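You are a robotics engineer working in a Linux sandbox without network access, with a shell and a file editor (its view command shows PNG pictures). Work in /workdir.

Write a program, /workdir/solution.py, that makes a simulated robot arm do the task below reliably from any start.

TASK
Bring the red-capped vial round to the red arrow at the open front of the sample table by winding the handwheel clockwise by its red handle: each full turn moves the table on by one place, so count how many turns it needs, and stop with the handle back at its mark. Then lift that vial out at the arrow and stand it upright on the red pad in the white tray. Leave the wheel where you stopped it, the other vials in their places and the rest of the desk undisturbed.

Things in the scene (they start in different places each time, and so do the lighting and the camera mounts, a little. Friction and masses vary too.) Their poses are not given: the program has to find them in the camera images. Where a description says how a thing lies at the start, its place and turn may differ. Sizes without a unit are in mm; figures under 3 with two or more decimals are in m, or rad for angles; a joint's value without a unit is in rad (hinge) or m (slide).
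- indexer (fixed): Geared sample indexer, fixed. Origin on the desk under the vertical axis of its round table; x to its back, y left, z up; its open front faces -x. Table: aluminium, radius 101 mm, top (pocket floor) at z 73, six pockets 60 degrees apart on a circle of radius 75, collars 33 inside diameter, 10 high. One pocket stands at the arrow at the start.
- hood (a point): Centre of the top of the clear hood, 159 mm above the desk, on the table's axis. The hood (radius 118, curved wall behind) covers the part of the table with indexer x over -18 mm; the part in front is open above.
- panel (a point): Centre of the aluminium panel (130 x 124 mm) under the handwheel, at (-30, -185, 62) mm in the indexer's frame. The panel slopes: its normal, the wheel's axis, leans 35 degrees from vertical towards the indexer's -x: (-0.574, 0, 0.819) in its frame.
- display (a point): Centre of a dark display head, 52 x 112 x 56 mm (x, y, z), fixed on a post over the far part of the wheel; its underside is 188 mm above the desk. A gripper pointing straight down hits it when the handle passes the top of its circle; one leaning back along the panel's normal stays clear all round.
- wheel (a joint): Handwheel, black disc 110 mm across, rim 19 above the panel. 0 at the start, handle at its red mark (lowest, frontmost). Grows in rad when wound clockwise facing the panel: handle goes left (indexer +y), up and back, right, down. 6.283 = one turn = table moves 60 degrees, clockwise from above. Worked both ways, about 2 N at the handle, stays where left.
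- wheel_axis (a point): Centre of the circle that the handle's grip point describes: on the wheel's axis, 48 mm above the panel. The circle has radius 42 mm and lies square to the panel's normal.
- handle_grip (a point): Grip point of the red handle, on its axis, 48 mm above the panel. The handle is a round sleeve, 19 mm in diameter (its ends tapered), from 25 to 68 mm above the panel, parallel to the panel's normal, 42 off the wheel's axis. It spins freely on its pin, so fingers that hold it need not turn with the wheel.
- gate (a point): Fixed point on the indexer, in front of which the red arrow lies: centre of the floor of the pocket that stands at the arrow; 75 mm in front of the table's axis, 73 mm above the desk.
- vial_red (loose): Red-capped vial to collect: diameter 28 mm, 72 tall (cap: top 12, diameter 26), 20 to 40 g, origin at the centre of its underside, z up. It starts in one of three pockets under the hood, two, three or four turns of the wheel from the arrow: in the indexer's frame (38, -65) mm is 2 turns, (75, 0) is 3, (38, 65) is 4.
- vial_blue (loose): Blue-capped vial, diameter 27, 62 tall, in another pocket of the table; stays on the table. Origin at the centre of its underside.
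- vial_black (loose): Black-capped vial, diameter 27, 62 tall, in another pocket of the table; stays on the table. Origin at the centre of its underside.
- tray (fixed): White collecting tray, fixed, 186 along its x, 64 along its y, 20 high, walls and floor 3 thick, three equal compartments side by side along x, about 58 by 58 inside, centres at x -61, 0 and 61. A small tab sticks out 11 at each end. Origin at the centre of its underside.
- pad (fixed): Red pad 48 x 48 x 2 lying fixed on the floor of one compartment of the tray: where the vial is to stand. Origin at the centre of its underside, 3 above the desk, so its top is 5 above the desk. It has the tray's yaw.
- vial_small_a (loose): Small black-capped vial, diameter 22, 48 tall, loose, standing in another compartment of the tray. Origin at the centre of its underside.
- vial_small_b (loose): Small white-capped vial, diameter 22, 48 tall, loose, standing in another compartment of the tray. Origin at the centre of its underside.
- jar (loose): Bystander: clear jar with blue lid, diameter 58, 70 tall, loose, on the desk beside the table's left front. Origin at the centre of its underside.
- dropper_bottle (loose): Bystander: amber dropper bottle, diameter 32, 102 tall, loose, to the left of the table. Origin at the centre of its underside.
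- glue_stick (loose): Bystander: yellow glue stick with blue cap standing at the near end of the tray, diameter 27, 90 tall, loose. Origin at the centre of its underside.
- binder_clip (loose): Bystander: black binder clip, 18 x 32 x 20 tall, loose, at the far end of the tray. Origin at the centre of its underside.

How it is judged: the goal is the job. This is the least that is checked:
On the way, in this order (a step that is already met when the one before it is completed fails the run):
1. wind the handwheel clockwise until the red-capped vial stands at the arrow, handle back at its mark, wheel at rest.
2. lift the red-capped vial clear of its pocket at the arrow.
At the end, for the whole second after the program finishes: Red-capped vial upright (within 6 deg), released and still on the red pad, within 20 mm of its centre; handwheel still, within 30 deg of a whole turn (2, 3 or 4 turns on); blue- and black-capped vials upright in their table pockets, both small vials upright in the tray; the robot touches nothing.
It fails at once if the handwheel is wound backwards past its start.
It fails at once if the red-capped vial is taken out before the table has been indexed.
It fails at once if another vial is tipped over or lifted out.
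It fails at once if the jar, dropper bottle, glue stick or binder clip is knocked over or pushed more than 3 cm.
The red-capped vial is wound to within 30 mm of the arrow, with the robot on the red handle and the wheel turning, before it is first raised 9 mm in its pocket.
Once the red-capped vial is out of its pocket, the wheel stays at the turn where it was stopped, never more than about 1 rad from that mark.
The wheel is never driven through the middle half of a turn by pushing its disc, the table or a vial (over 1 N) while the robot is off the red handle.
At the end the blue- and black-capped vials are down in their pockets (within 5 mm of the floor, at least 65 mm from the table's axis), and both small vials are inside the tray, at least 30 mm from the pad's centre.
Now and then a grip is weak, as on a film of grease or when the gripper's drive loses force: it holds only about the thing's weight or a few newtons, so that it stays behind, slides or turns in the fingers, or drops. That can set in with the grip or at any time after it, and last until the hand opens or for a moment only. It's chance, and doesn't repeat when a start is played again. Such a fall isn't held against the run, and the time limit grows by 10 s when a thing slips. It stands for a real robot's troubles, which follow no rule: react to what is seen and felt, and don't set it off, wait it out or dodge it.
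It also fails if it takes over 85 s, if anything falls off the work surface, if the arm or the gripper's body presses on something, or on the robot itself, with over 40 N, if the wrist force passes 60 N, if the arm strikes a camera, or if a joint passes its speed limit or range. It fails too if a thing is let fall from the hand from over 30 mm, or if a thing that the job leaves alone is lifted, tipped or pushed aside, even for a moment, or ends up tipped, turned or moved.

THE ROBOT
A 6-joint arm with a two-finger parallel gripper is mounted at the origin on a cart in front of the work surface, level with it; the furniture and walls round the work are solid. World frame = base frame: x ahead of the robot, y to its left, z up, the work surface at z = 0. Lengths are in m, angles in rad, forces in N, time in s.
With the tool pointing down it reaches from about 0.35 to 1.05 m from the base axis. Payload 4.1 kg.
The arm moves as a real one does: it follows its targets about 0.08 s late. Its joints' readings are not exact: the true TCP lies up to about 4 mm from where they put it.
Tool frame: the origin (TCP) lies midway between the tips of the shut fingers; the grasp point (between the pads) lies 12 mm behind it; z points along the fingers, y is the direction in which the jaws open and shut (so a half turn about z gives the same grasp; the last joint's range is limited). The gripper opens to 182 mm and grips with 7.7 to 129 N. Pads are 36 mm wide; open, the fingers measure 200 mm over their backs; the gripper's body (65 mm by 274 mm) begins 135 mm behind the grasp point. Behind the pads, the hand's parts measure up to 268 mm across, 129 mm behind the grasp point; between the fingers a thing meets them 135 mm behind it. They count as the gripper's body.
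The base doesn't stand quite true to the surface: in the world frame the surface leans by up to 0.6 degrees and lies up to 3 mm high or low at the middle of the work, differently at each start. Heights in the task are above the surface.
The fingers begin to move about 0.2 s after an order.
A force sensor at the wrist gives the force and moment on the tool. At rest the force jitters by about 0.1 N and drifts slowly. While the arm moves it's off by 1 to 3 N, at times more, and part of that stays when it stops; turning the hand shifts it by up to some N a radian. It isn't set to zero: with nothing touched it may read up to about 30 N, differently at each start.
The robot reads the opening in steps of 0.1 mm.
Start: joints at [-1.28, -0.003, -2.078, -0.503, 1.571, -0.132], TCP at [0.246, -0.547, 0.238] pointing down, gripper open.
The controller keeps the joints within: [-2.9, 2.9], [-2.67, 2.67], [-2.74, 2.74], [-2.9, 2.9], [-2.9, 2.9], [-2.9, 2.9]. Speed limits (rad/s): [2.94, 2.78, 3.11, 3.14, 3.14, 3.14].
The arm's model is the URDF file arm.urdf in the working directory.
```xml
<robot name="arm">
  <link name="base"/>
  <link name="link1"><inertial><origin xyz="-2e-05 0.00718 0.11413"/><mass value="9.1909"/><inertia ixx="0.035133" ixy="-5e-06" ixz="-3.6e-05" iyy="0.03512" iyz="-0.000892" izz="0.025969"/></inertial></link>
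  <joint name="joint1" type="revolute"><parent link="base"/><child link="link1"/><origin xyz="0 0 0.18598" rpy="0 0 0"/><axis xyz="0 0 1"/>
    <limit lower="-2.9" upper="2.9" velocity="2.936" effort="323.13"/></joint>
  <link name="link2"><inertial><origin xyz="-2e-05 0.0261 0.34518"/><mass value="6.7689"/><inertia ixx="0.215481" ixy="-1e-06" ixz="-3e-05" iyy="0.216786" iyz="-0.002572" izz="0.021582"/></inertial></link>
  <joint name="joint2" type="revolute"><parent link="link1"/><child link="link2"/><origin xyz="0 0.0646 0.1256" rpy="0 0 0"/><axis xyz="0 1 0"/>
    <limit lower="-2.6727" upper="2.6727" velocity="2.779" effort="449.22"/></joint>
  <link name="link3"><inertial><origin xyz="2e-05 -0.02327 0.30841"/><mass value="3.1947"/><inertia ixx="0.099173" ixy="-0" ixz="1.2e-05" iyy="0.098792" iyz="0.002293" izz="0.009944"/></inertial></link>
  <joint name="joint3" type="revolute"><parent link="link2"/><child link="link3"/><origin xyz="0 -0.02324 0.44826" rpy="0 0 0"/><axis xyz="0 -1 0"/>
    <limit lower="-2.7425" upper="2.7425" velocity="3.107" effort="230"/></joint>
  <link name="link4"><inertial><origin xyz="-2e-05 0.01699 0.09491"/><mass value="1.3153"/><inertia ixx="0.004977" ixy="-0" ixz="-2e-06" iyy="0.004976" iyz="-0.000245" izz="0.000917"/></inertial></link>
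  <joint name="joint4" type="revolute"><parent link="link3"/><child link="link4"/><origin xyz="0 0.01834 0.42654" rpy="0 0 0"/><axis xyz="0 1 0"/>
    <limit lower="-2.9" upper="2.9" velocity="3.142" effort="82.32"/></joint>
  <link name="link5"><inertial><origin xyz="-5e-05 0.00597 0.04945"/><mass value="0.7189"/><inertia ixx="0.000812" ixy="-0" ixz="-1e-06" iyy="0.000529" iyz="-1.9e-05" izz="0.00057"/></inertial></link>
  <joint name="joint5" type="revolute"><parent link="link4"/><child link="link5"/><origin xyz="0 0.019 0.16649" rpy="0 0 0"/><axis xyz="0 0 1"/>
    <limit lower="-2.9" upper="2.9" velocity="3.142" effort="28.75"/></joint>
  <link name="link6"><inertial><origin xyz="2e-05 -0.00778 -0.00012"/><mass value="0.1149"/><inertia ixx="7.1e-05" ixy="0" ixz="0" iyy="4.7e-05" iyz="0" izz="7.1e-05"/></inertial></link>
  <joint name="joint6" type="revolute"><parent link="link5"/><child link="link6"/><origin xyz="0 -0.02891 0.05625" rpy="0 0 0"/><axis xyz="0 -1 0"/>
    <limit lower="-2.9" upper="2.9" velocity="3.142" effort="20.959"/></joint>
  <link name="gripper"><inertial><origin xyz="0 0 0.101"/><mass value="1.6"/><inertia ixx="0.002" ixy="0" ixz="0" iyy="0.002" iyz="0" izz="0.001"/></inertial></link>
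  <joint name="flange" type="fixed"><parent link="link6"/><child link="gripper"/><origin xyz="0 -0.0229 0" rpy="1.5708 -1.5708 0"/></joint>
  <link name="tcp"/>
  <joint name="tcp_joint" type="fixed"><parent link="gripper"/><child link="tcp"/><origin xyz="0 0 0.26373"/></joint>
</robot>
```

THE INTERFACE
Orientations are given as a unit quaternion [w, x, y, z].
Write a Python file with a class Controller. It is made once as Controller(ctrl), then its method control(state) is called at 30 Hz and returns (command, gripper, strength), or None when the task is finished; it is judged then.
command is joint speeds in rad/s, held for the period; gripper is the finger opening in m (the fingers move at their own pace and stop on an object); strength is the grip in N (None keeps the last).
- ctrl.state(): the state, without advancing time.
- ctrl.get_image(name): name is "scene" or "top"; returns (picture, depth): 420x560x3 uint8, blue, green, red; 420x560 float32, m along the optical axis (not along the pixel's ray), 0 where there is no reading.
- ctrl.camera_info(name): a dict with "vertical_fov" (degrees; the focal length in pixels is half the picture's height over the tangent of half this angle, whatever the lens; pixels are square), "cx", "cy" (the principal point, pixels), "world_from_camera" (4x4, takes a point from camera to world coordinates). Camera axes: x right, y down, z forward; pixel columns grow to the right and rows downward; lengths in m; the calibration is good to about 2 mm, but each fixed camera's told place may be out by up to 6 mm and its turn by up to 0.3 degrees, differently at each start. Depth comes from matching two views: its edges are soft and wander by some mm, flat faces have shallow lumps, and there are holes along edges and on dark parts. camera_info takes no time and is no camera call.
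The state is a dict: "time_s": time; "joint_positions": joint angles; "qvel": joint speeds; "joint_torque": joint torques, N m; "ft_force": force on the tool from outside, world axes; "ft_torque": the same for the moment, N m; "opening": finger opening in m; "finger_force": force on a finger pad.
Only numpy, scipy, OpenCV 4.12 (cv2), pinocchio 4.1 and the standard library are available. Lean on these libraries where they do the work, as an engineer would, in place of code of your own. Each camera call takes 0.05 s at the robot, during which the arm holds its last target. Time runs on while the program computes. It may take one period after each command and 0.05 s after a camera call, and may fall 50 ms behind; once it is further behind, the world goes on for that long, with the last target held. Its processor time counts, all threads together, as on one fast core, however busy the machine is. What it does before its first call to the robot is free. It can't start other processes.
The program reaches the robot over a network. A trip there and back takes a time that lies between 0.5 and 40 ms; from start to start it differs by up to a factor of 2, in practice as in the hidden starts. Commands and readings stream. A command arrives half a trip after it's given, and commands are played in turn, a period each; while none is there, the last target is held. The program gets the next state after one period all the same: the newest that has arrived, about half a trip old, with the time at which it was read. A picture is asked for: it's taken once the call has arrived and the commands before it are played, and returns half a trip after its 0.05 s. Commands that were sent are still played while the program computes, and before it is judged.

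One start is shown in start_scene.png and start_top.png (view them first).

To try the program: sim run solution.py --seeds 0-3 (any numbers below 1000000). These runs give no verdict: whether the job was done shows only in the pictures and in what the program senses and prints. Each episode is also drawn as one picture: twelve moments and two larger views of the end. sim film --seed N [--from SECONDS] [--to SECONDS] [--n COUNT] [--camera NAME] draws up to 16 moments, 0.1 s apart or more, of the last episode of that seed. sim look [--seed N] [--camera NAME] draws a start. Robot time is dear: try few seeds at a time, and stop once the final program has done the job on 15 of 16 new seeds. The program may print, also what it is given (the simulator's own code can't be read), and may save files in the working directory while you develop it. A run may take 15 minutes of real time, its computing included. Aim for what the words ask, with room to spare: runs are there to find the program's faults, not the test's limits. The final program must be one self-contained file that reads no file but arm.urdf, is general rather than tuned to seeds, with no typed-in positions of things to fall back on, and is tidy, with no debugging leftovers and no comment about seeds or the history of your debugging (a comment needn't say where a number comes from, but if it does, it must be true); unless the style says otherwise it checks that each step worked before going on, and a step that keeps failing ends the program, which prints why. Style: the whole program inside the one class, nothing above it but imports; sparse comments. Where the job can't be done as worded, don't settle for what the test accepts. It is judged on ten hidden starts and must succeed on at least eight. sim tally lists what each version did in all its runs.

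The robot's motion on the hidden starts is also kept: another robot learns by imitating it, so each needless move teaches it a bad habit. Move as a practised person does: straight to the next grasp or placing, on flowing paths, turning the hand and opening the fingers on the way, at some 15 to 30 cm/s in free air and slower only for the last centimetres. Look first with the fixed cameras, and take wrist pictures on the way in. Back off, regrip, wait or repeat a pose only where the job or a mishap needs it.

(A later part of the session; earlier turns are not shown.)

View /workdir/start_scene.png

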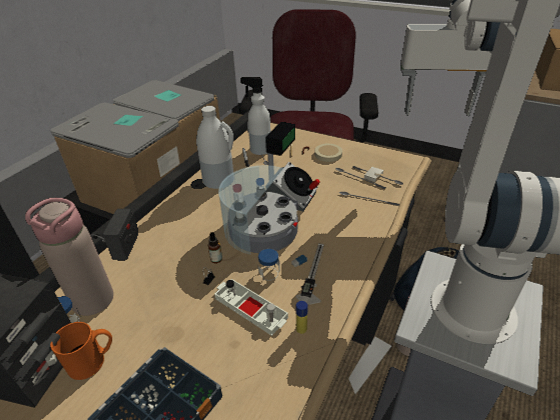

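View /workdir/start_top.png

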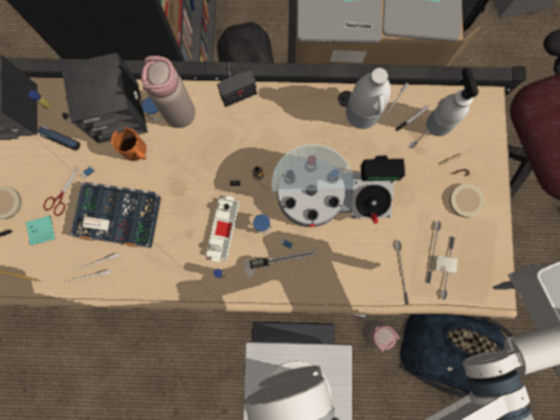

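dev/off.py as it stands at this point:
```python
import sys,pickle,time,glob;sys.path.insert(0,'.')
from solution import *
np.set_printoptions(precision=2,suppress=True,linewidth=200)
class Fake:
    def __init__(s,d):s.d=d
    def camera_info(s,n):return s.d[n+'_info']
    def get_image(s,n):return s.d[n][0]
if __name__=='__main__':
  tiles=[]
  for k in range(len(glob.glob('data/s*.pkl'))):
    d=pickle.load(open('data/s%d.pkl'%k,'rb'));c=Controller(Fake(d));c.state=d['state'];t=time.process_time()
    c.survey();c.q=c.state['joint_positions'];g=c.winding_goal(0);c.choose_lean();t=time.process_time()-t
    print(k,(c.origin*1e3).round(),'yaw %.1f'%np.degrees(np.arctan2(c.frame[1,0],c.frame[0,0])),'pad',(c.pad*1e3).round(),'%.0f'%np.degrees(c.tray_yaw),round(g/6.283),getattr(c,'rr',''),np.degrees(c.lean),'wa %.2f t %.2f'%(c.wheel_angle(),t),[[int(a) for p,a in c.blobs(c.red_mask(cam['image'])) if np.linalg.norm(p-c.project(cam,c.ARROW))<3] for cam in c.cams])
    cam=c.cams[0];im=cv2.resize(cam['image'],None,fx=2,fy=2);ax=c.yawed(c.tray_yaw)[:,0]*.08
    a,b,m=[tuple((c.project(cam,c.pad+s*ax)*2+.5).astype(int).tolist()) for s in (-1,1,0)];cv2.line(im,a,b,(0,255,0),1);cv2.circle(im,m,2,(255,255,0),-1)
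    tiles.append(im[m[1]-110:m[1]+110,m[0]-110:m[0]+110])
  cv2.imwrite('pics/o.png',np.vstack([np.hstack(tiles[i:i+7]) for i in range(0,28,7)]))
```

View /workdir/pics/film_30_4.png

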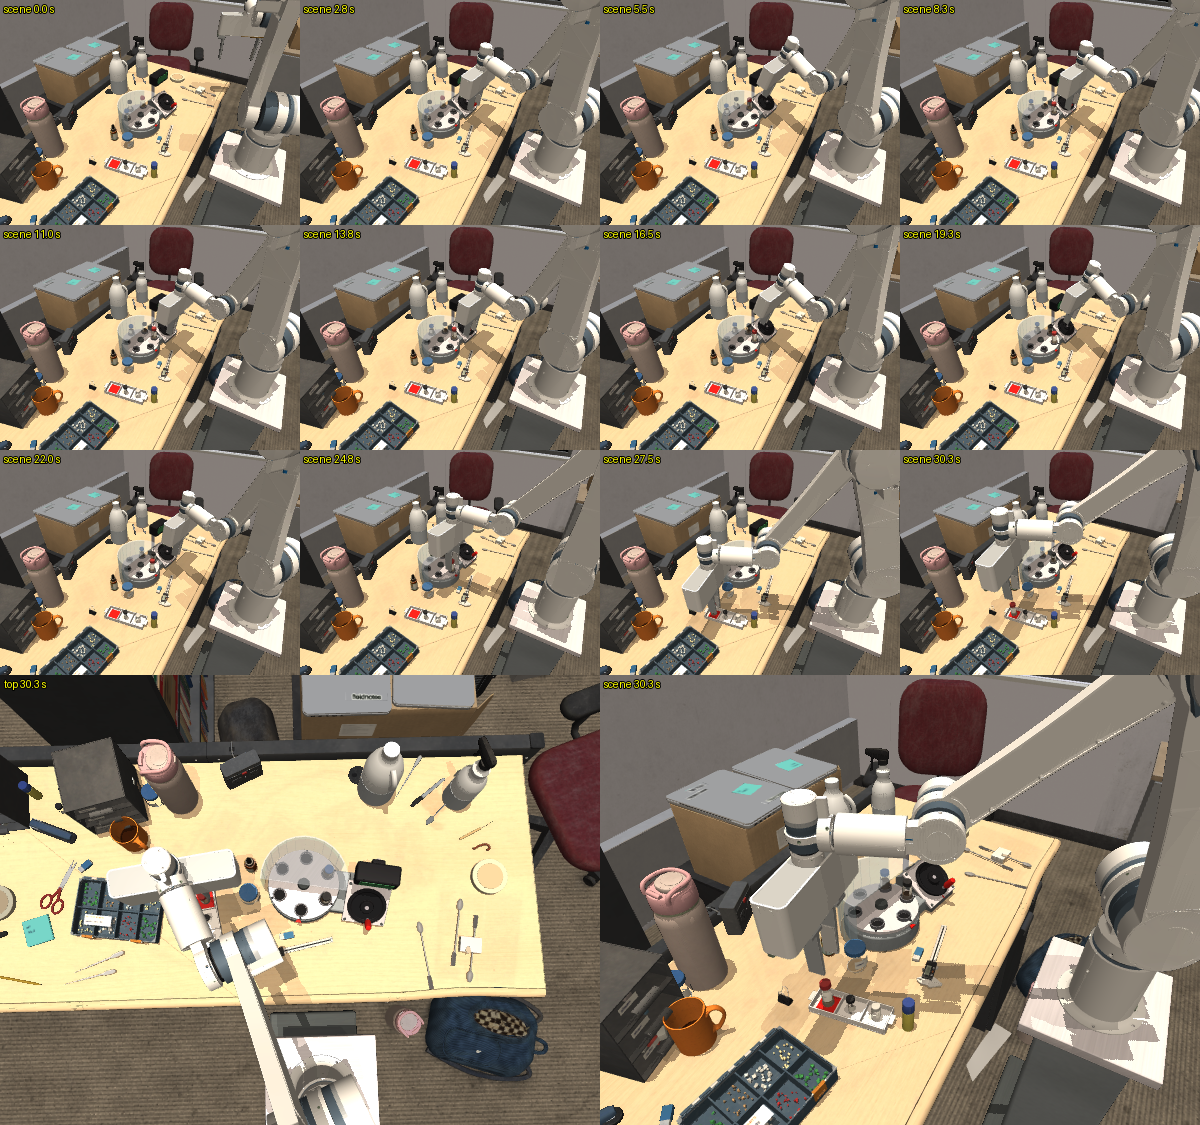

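```bash
cd /workdir; cat > dev/plot.py <<'E'
import numpy as np,cv2
COL=[(200,0,0),(0,140,0),(0,0,220),(0,140,200),(150,0,150),(90,90,90)]
def plot(panels,fn,W=1700,H=230):
    out=[]
    for title,t,ys in panels:
        im=np.full((H,W,3),255,np.uint8);lo=min(np.min(y) for y in ys);hi=max(np.max(y) for y in ys)+1e-9
        X=lambda v:(v-t[0])/(t[-1]-t[0])*(W-20)+10;Y=lambda v:H-10-(v-lo)/(hi-lo)*(H-20)
        for s in range(int(np.ceil(t[0])),int(t[-1])+1):
            cv2.line(im,(int(X(s)),0),(int(X(s)),H),(225,225,225));cv2.putText(im,str(s),(int(X(s)),H-2),0,.35,(0,0,0))
        cv2.line(im,(0,int(Y(0))),(W,int(Y(0))),(170,170,170))
        for y,c in zip(ys,COL):cv2.polylines(im,[(np.c_[X(t),Y(np.asarray(y))]*8).astype(np.int32)],False,c,1,cv2.LINE_AA,3)
        cv2.putText(im,'%s [%.3g, %.3g]'%(title,lo,hi),(10,14),0,.5,(0,0,0));im[-1]=0;out.append(im)
    cv2.imwrite(fn,np.vstack(out))
E
cat > dev/id.py <<'E'
import sys,pickle;sys.path.insert(0,'dev')
from plot import *
L=pickle.load(open('data/r_3344_834.pkl','rb'))['log']
t=np.array([s['time_s'] for s in L]);qc=np.array([s['qc'] for s in L]);qm=np.array([s['joint_positions'] for s in L]);tq=np.array([s['joint_torque'] for s in L])
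print(np.round(np.diff(t)[:12],3))
m=(t>22.6)
P=[]
for j in range(6):
    v=np.gradient(qc[:,j],t);best=min((np.std((qm[:,j]-np.interp(t-d,t,qc[:,j]))[(t>.5)&(t<3)]),d) for d in np.arange(0.03,.2,.002));print(j,best)
    e=qm[:,j]-np.interp(t-.088,t,qc[:,j]);vd=np.interp(t-.088,t,v)
    k=(t>22.6)|(t<3.3);tt=np.arange(k.sum())/30
    P.append(('j%d err mrad, v*10, tq/10'%(j+1),tt,[np.clip(e[k]*1e3,-15,15),vd[k]*10,(tq[k,j]-tq[k,j].mean())/10]))
plot(P,'pics/o.png')
E
python3 dev/id.py
```

View /workdir/pics/o.png

```text
[0.142 0.033 0.033 0.033 0.033 0.033 0.033 0.033 0.033 0.033 0.033 0.033]
0 (np.float64(0.0007795136248439327), np.float64(0.09200000000000005))
1 (np.float64(0.0015722673042590065), np.float64(0.09600000000000006))
2 (np.float64(0.0005526683971752431), np.float64(0.08400000000000005))
3 (np.float64(0.0007006978162415427), np.float64(0.08200000000000005))
4 (np.float64(0.0010768370837512635), np.float64(0.16000000000000011))
5 (np.float64(0.0019986350986923034), np.float64(0.10200000000000006))
```

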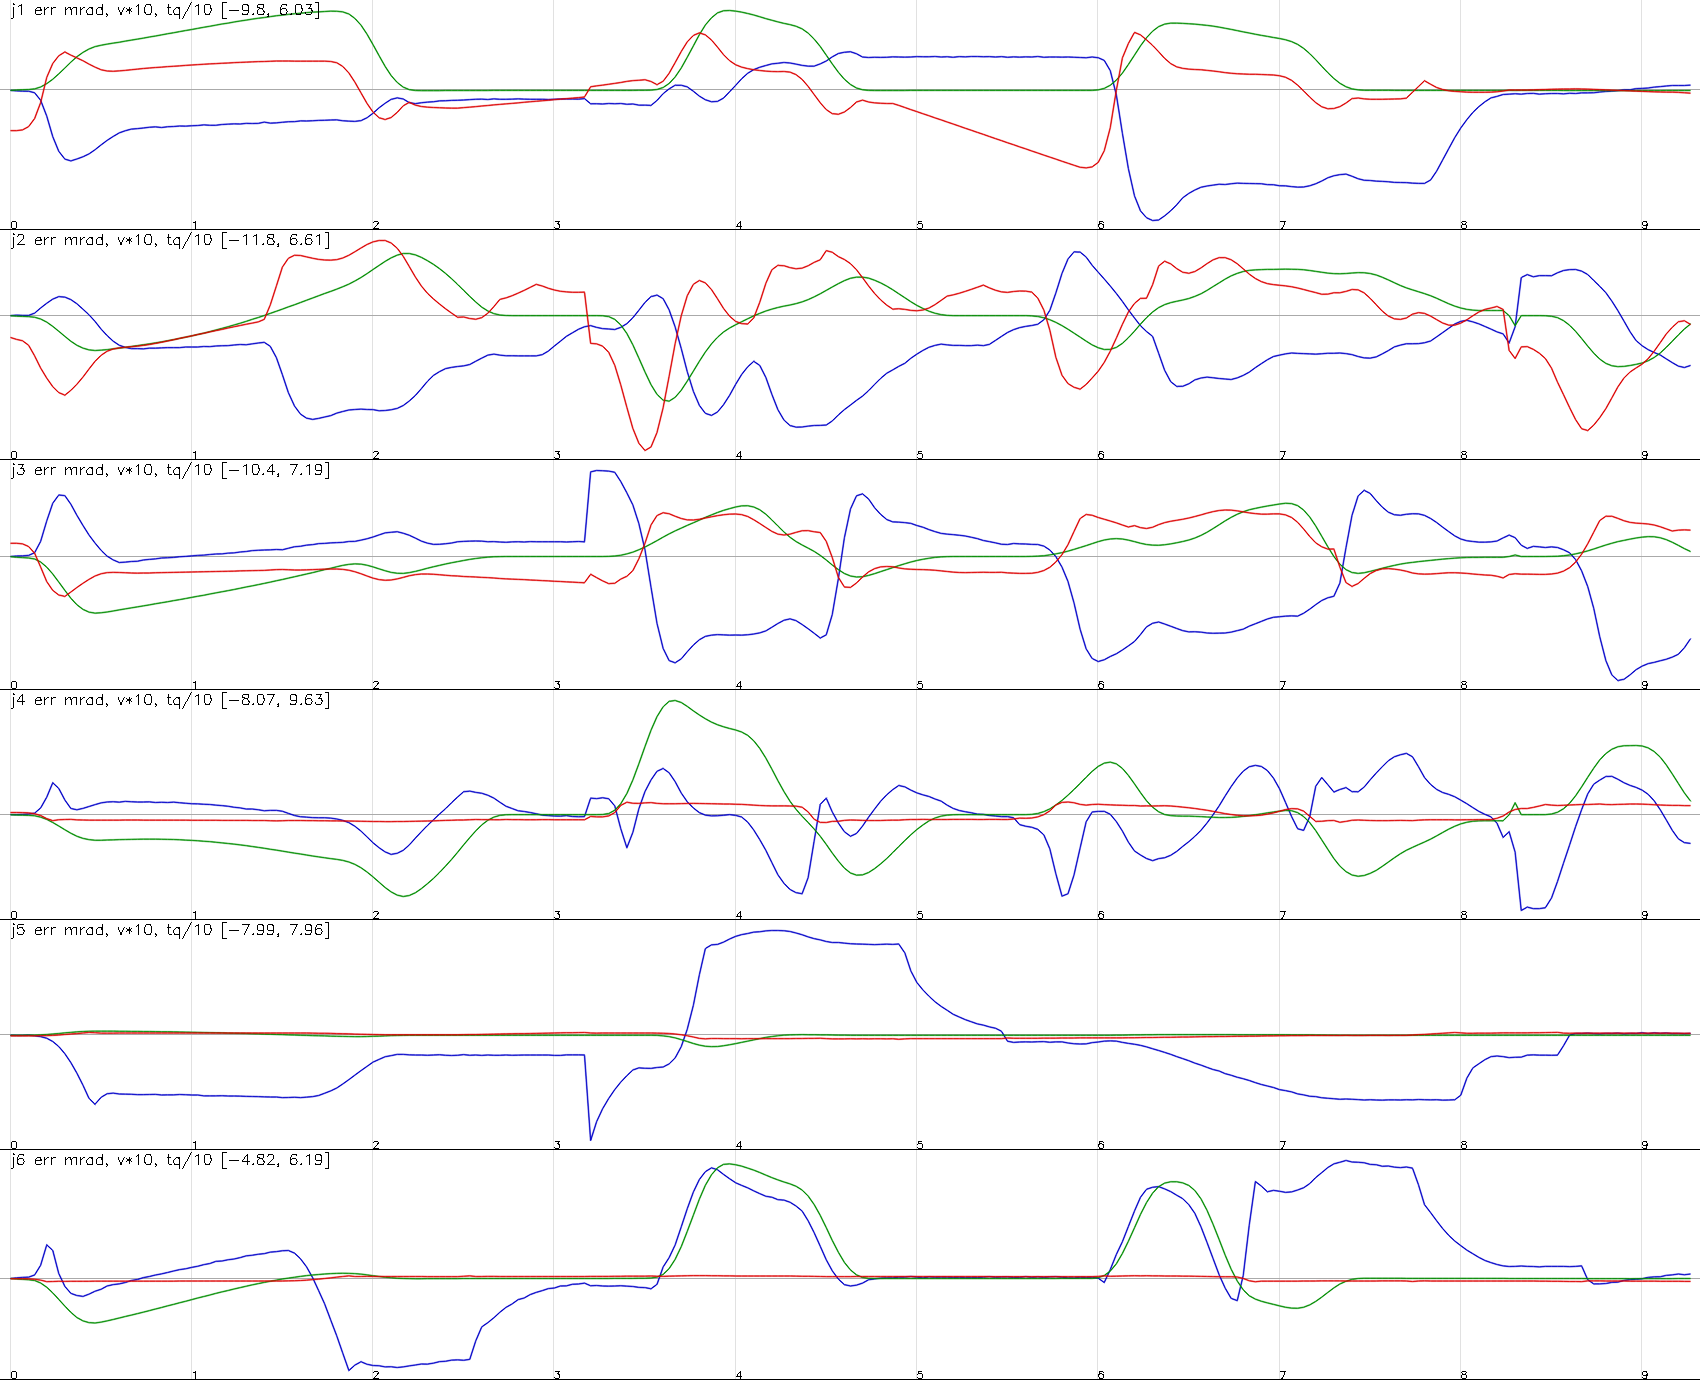

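```bash
cd /workdir; cat > dev/id2.py <<'E'
import sys,pickle;sys.path.insert(0,'dev')
from plot import *
import pinocchio as pin
np.set_printoptions(precision=3,suppress=True,linewidth=200)
M=pin.buildModelFromUrdf('arm.urdf');Dt=M.createData()
for fn,segs in (('r_3344_834',[(.3,1.95),(23.0,24.1),(25.3,27.1),(8.1,8.7),(9.2,9.8)]),('e1_622',[(.45,1.9)])):
  L=pickle.load(open('data/%s.pkl'%fn,'rb'))['log']
  t=np.array([s['time_s'] for s in L]);qc=np.array([s['qc'] for s in L]);qm=np.array([s['joint_positions'] for s in L]);tq=np.array([s['joint_torque'] for s in L]);v=np.array([s['qvel'] for s in L])
  a=np.gradient(v,t,axis=0);g=np.array([pin.computeGeneralizedGravity(M,Dt,q).copy() for q in qm]);dyn=np.array([pin.rnea(M,Dt,*x).copy() for x in zip(qm,v,a)])-g
  S=np.array([(t>a_)&(t<b_) for a_,b_ in segs]).T.astype(float);m=S.any(1)
  for j in range(6):
    best=[]
    for d in np.arange(.04,.12,.002):
        qt=np.interp(t-d,t,qc[:,j]);e=qt-qm[:,j];vt=np.interp(t-d,t,np.gradient(qc[:,j],t))
        A=np.c_[tq[:,j]-g[:,j],v[:,j]-vt,S][m];c=np.linalg.lstsq(A,e[m],rcond=None)[0];best.append((np.std(e[m]-A@c),d,c))
    r,d,c=min(best,key=lambda x:x[0])
    k=m&(abs(v[:,j])>.03);A=np.c_[np.sign(v[:,j]),v[:,j],a[:,j],np.ones(len(t))][k];y=(tq-g-dyn)[k,j];f=np.linalg.lstsq(A,y,rcond=None)[0]
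    print(j+1,'delay %.3f Kp %.0f kd/kp %.3f res %.2f'%(d,1/c[0],c[1],r*1e3),'I',c[2:]*1e3,'| fric,visc,arm,bias',f,'res %.2f'%np.std(y-A@f),'c mrad %.1f'%(f[0]*c[0]*1e3))
  if fn[0]=='r':
    k=t>22.6
    plot([('j%d fric torque, v'%(j+1),t[k],[(tq-g-dyn)[k,j],v[k,j]*abs((tq-g-dyn)[k,j]).max()]) for j in range(6)],'pics/o.png')
E
python3 dev/id2.py
```

View /workdir/pics/o.png

```text
1 delay 0.078 Kp 5013 kd/kp 0.091 res 0.48 I [-2.328 -6.343  2.641 -5.218  6.356] | fric,visc,arm,bias [29.936 37.06  11.106  0.029] res 0.33 c mrad 6.0
2 delay 0.080 Kp 7515 kd/kp 0.083 res 0.59 I [ 4.56   5.093  1.567  2.082 -4.897] | fric,visc,arm,bias [23.283 33.68  19.24  -0.001] res 0.80 c mrad 3.1
3 delay 0.076 Kp 3052 kd/kp 0.063 res 0.59 I [ 3.559  2.393  1.279  2.255 -5.048] | fric,visc,arm,bias [18.383 18.242  6.631  0.065] res 0.30 c mrad 6.0
4 delay 0.078 Kp 1219 kd/kp 0.030 res 1.10 I [ 2.098  1.864 -1.383  2.426 -1.386] | fric,visc,arm,bias [ 5.825  2.264  0.453 -0.003] res 0.16 c mrad 4.8
5 delay 0.082 Kp 416 kd/kp 0.028 res 0.23 I [-0.464 -2.494  4.047  1.331  2.197] | fric,visc,arm,bias [ 2.162  0.395  0.225 -0.   ] res 0.02 c mrad 5.2
6 delay 0.078 Kp 396 kd/kp 0.020 res 0.70 I [ 1.545 -2.888 -2.951 -3.048  1.881] | fric,visc,arm,bias [ 1.188  0.494  0.103 -0.003] res 0.02 c mrad 3.0
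1 delay 0.072 Kp 7602 kd/kp 0.066 res 0.10 I [0.94] | fric,visc,arm,bias [15.123 35.915 11.249 15.123] res 0.14 c mrad 2.0
2 delay 0.070 Kp 6930 kd/kp 0.076 res 0.23 I [4.291] | fric,visc,arm,bias [22.378 34.536 19.901 -0.679] res 0.32 c mrad 3.2
3 delay 0.072 Kp 4804 kd/kp 0.035 res 0.18 I [1.713] | fric,visc,arm,bias [ 9.064 18.278  6.721 -9.064] res 0.14 c mrad 1.9
4 delay 0.072 Kp -31676 kd/kp 0.008 res 0.37 I [-2.22] | fric,visc,arm,bias [ 2.887  2.37   0.41  -2.887] res 0.02 c mrad -0.1
5 delay 0.068 Kp -1242 kd/kp 0.004 res 0.15 I [6.323] | fric,visc,arm,bias [1.059 1.193 0.138 1.059] res 0.01 c mrad -0.9
6 delay 0.074 Kp -144 kd/kp 0.022 res 0.05 I [-9.685] | fric,visc,arm,bias [ 0.594  0.492  0.103 -0.594] res 0.01 c mrad -4.1
```

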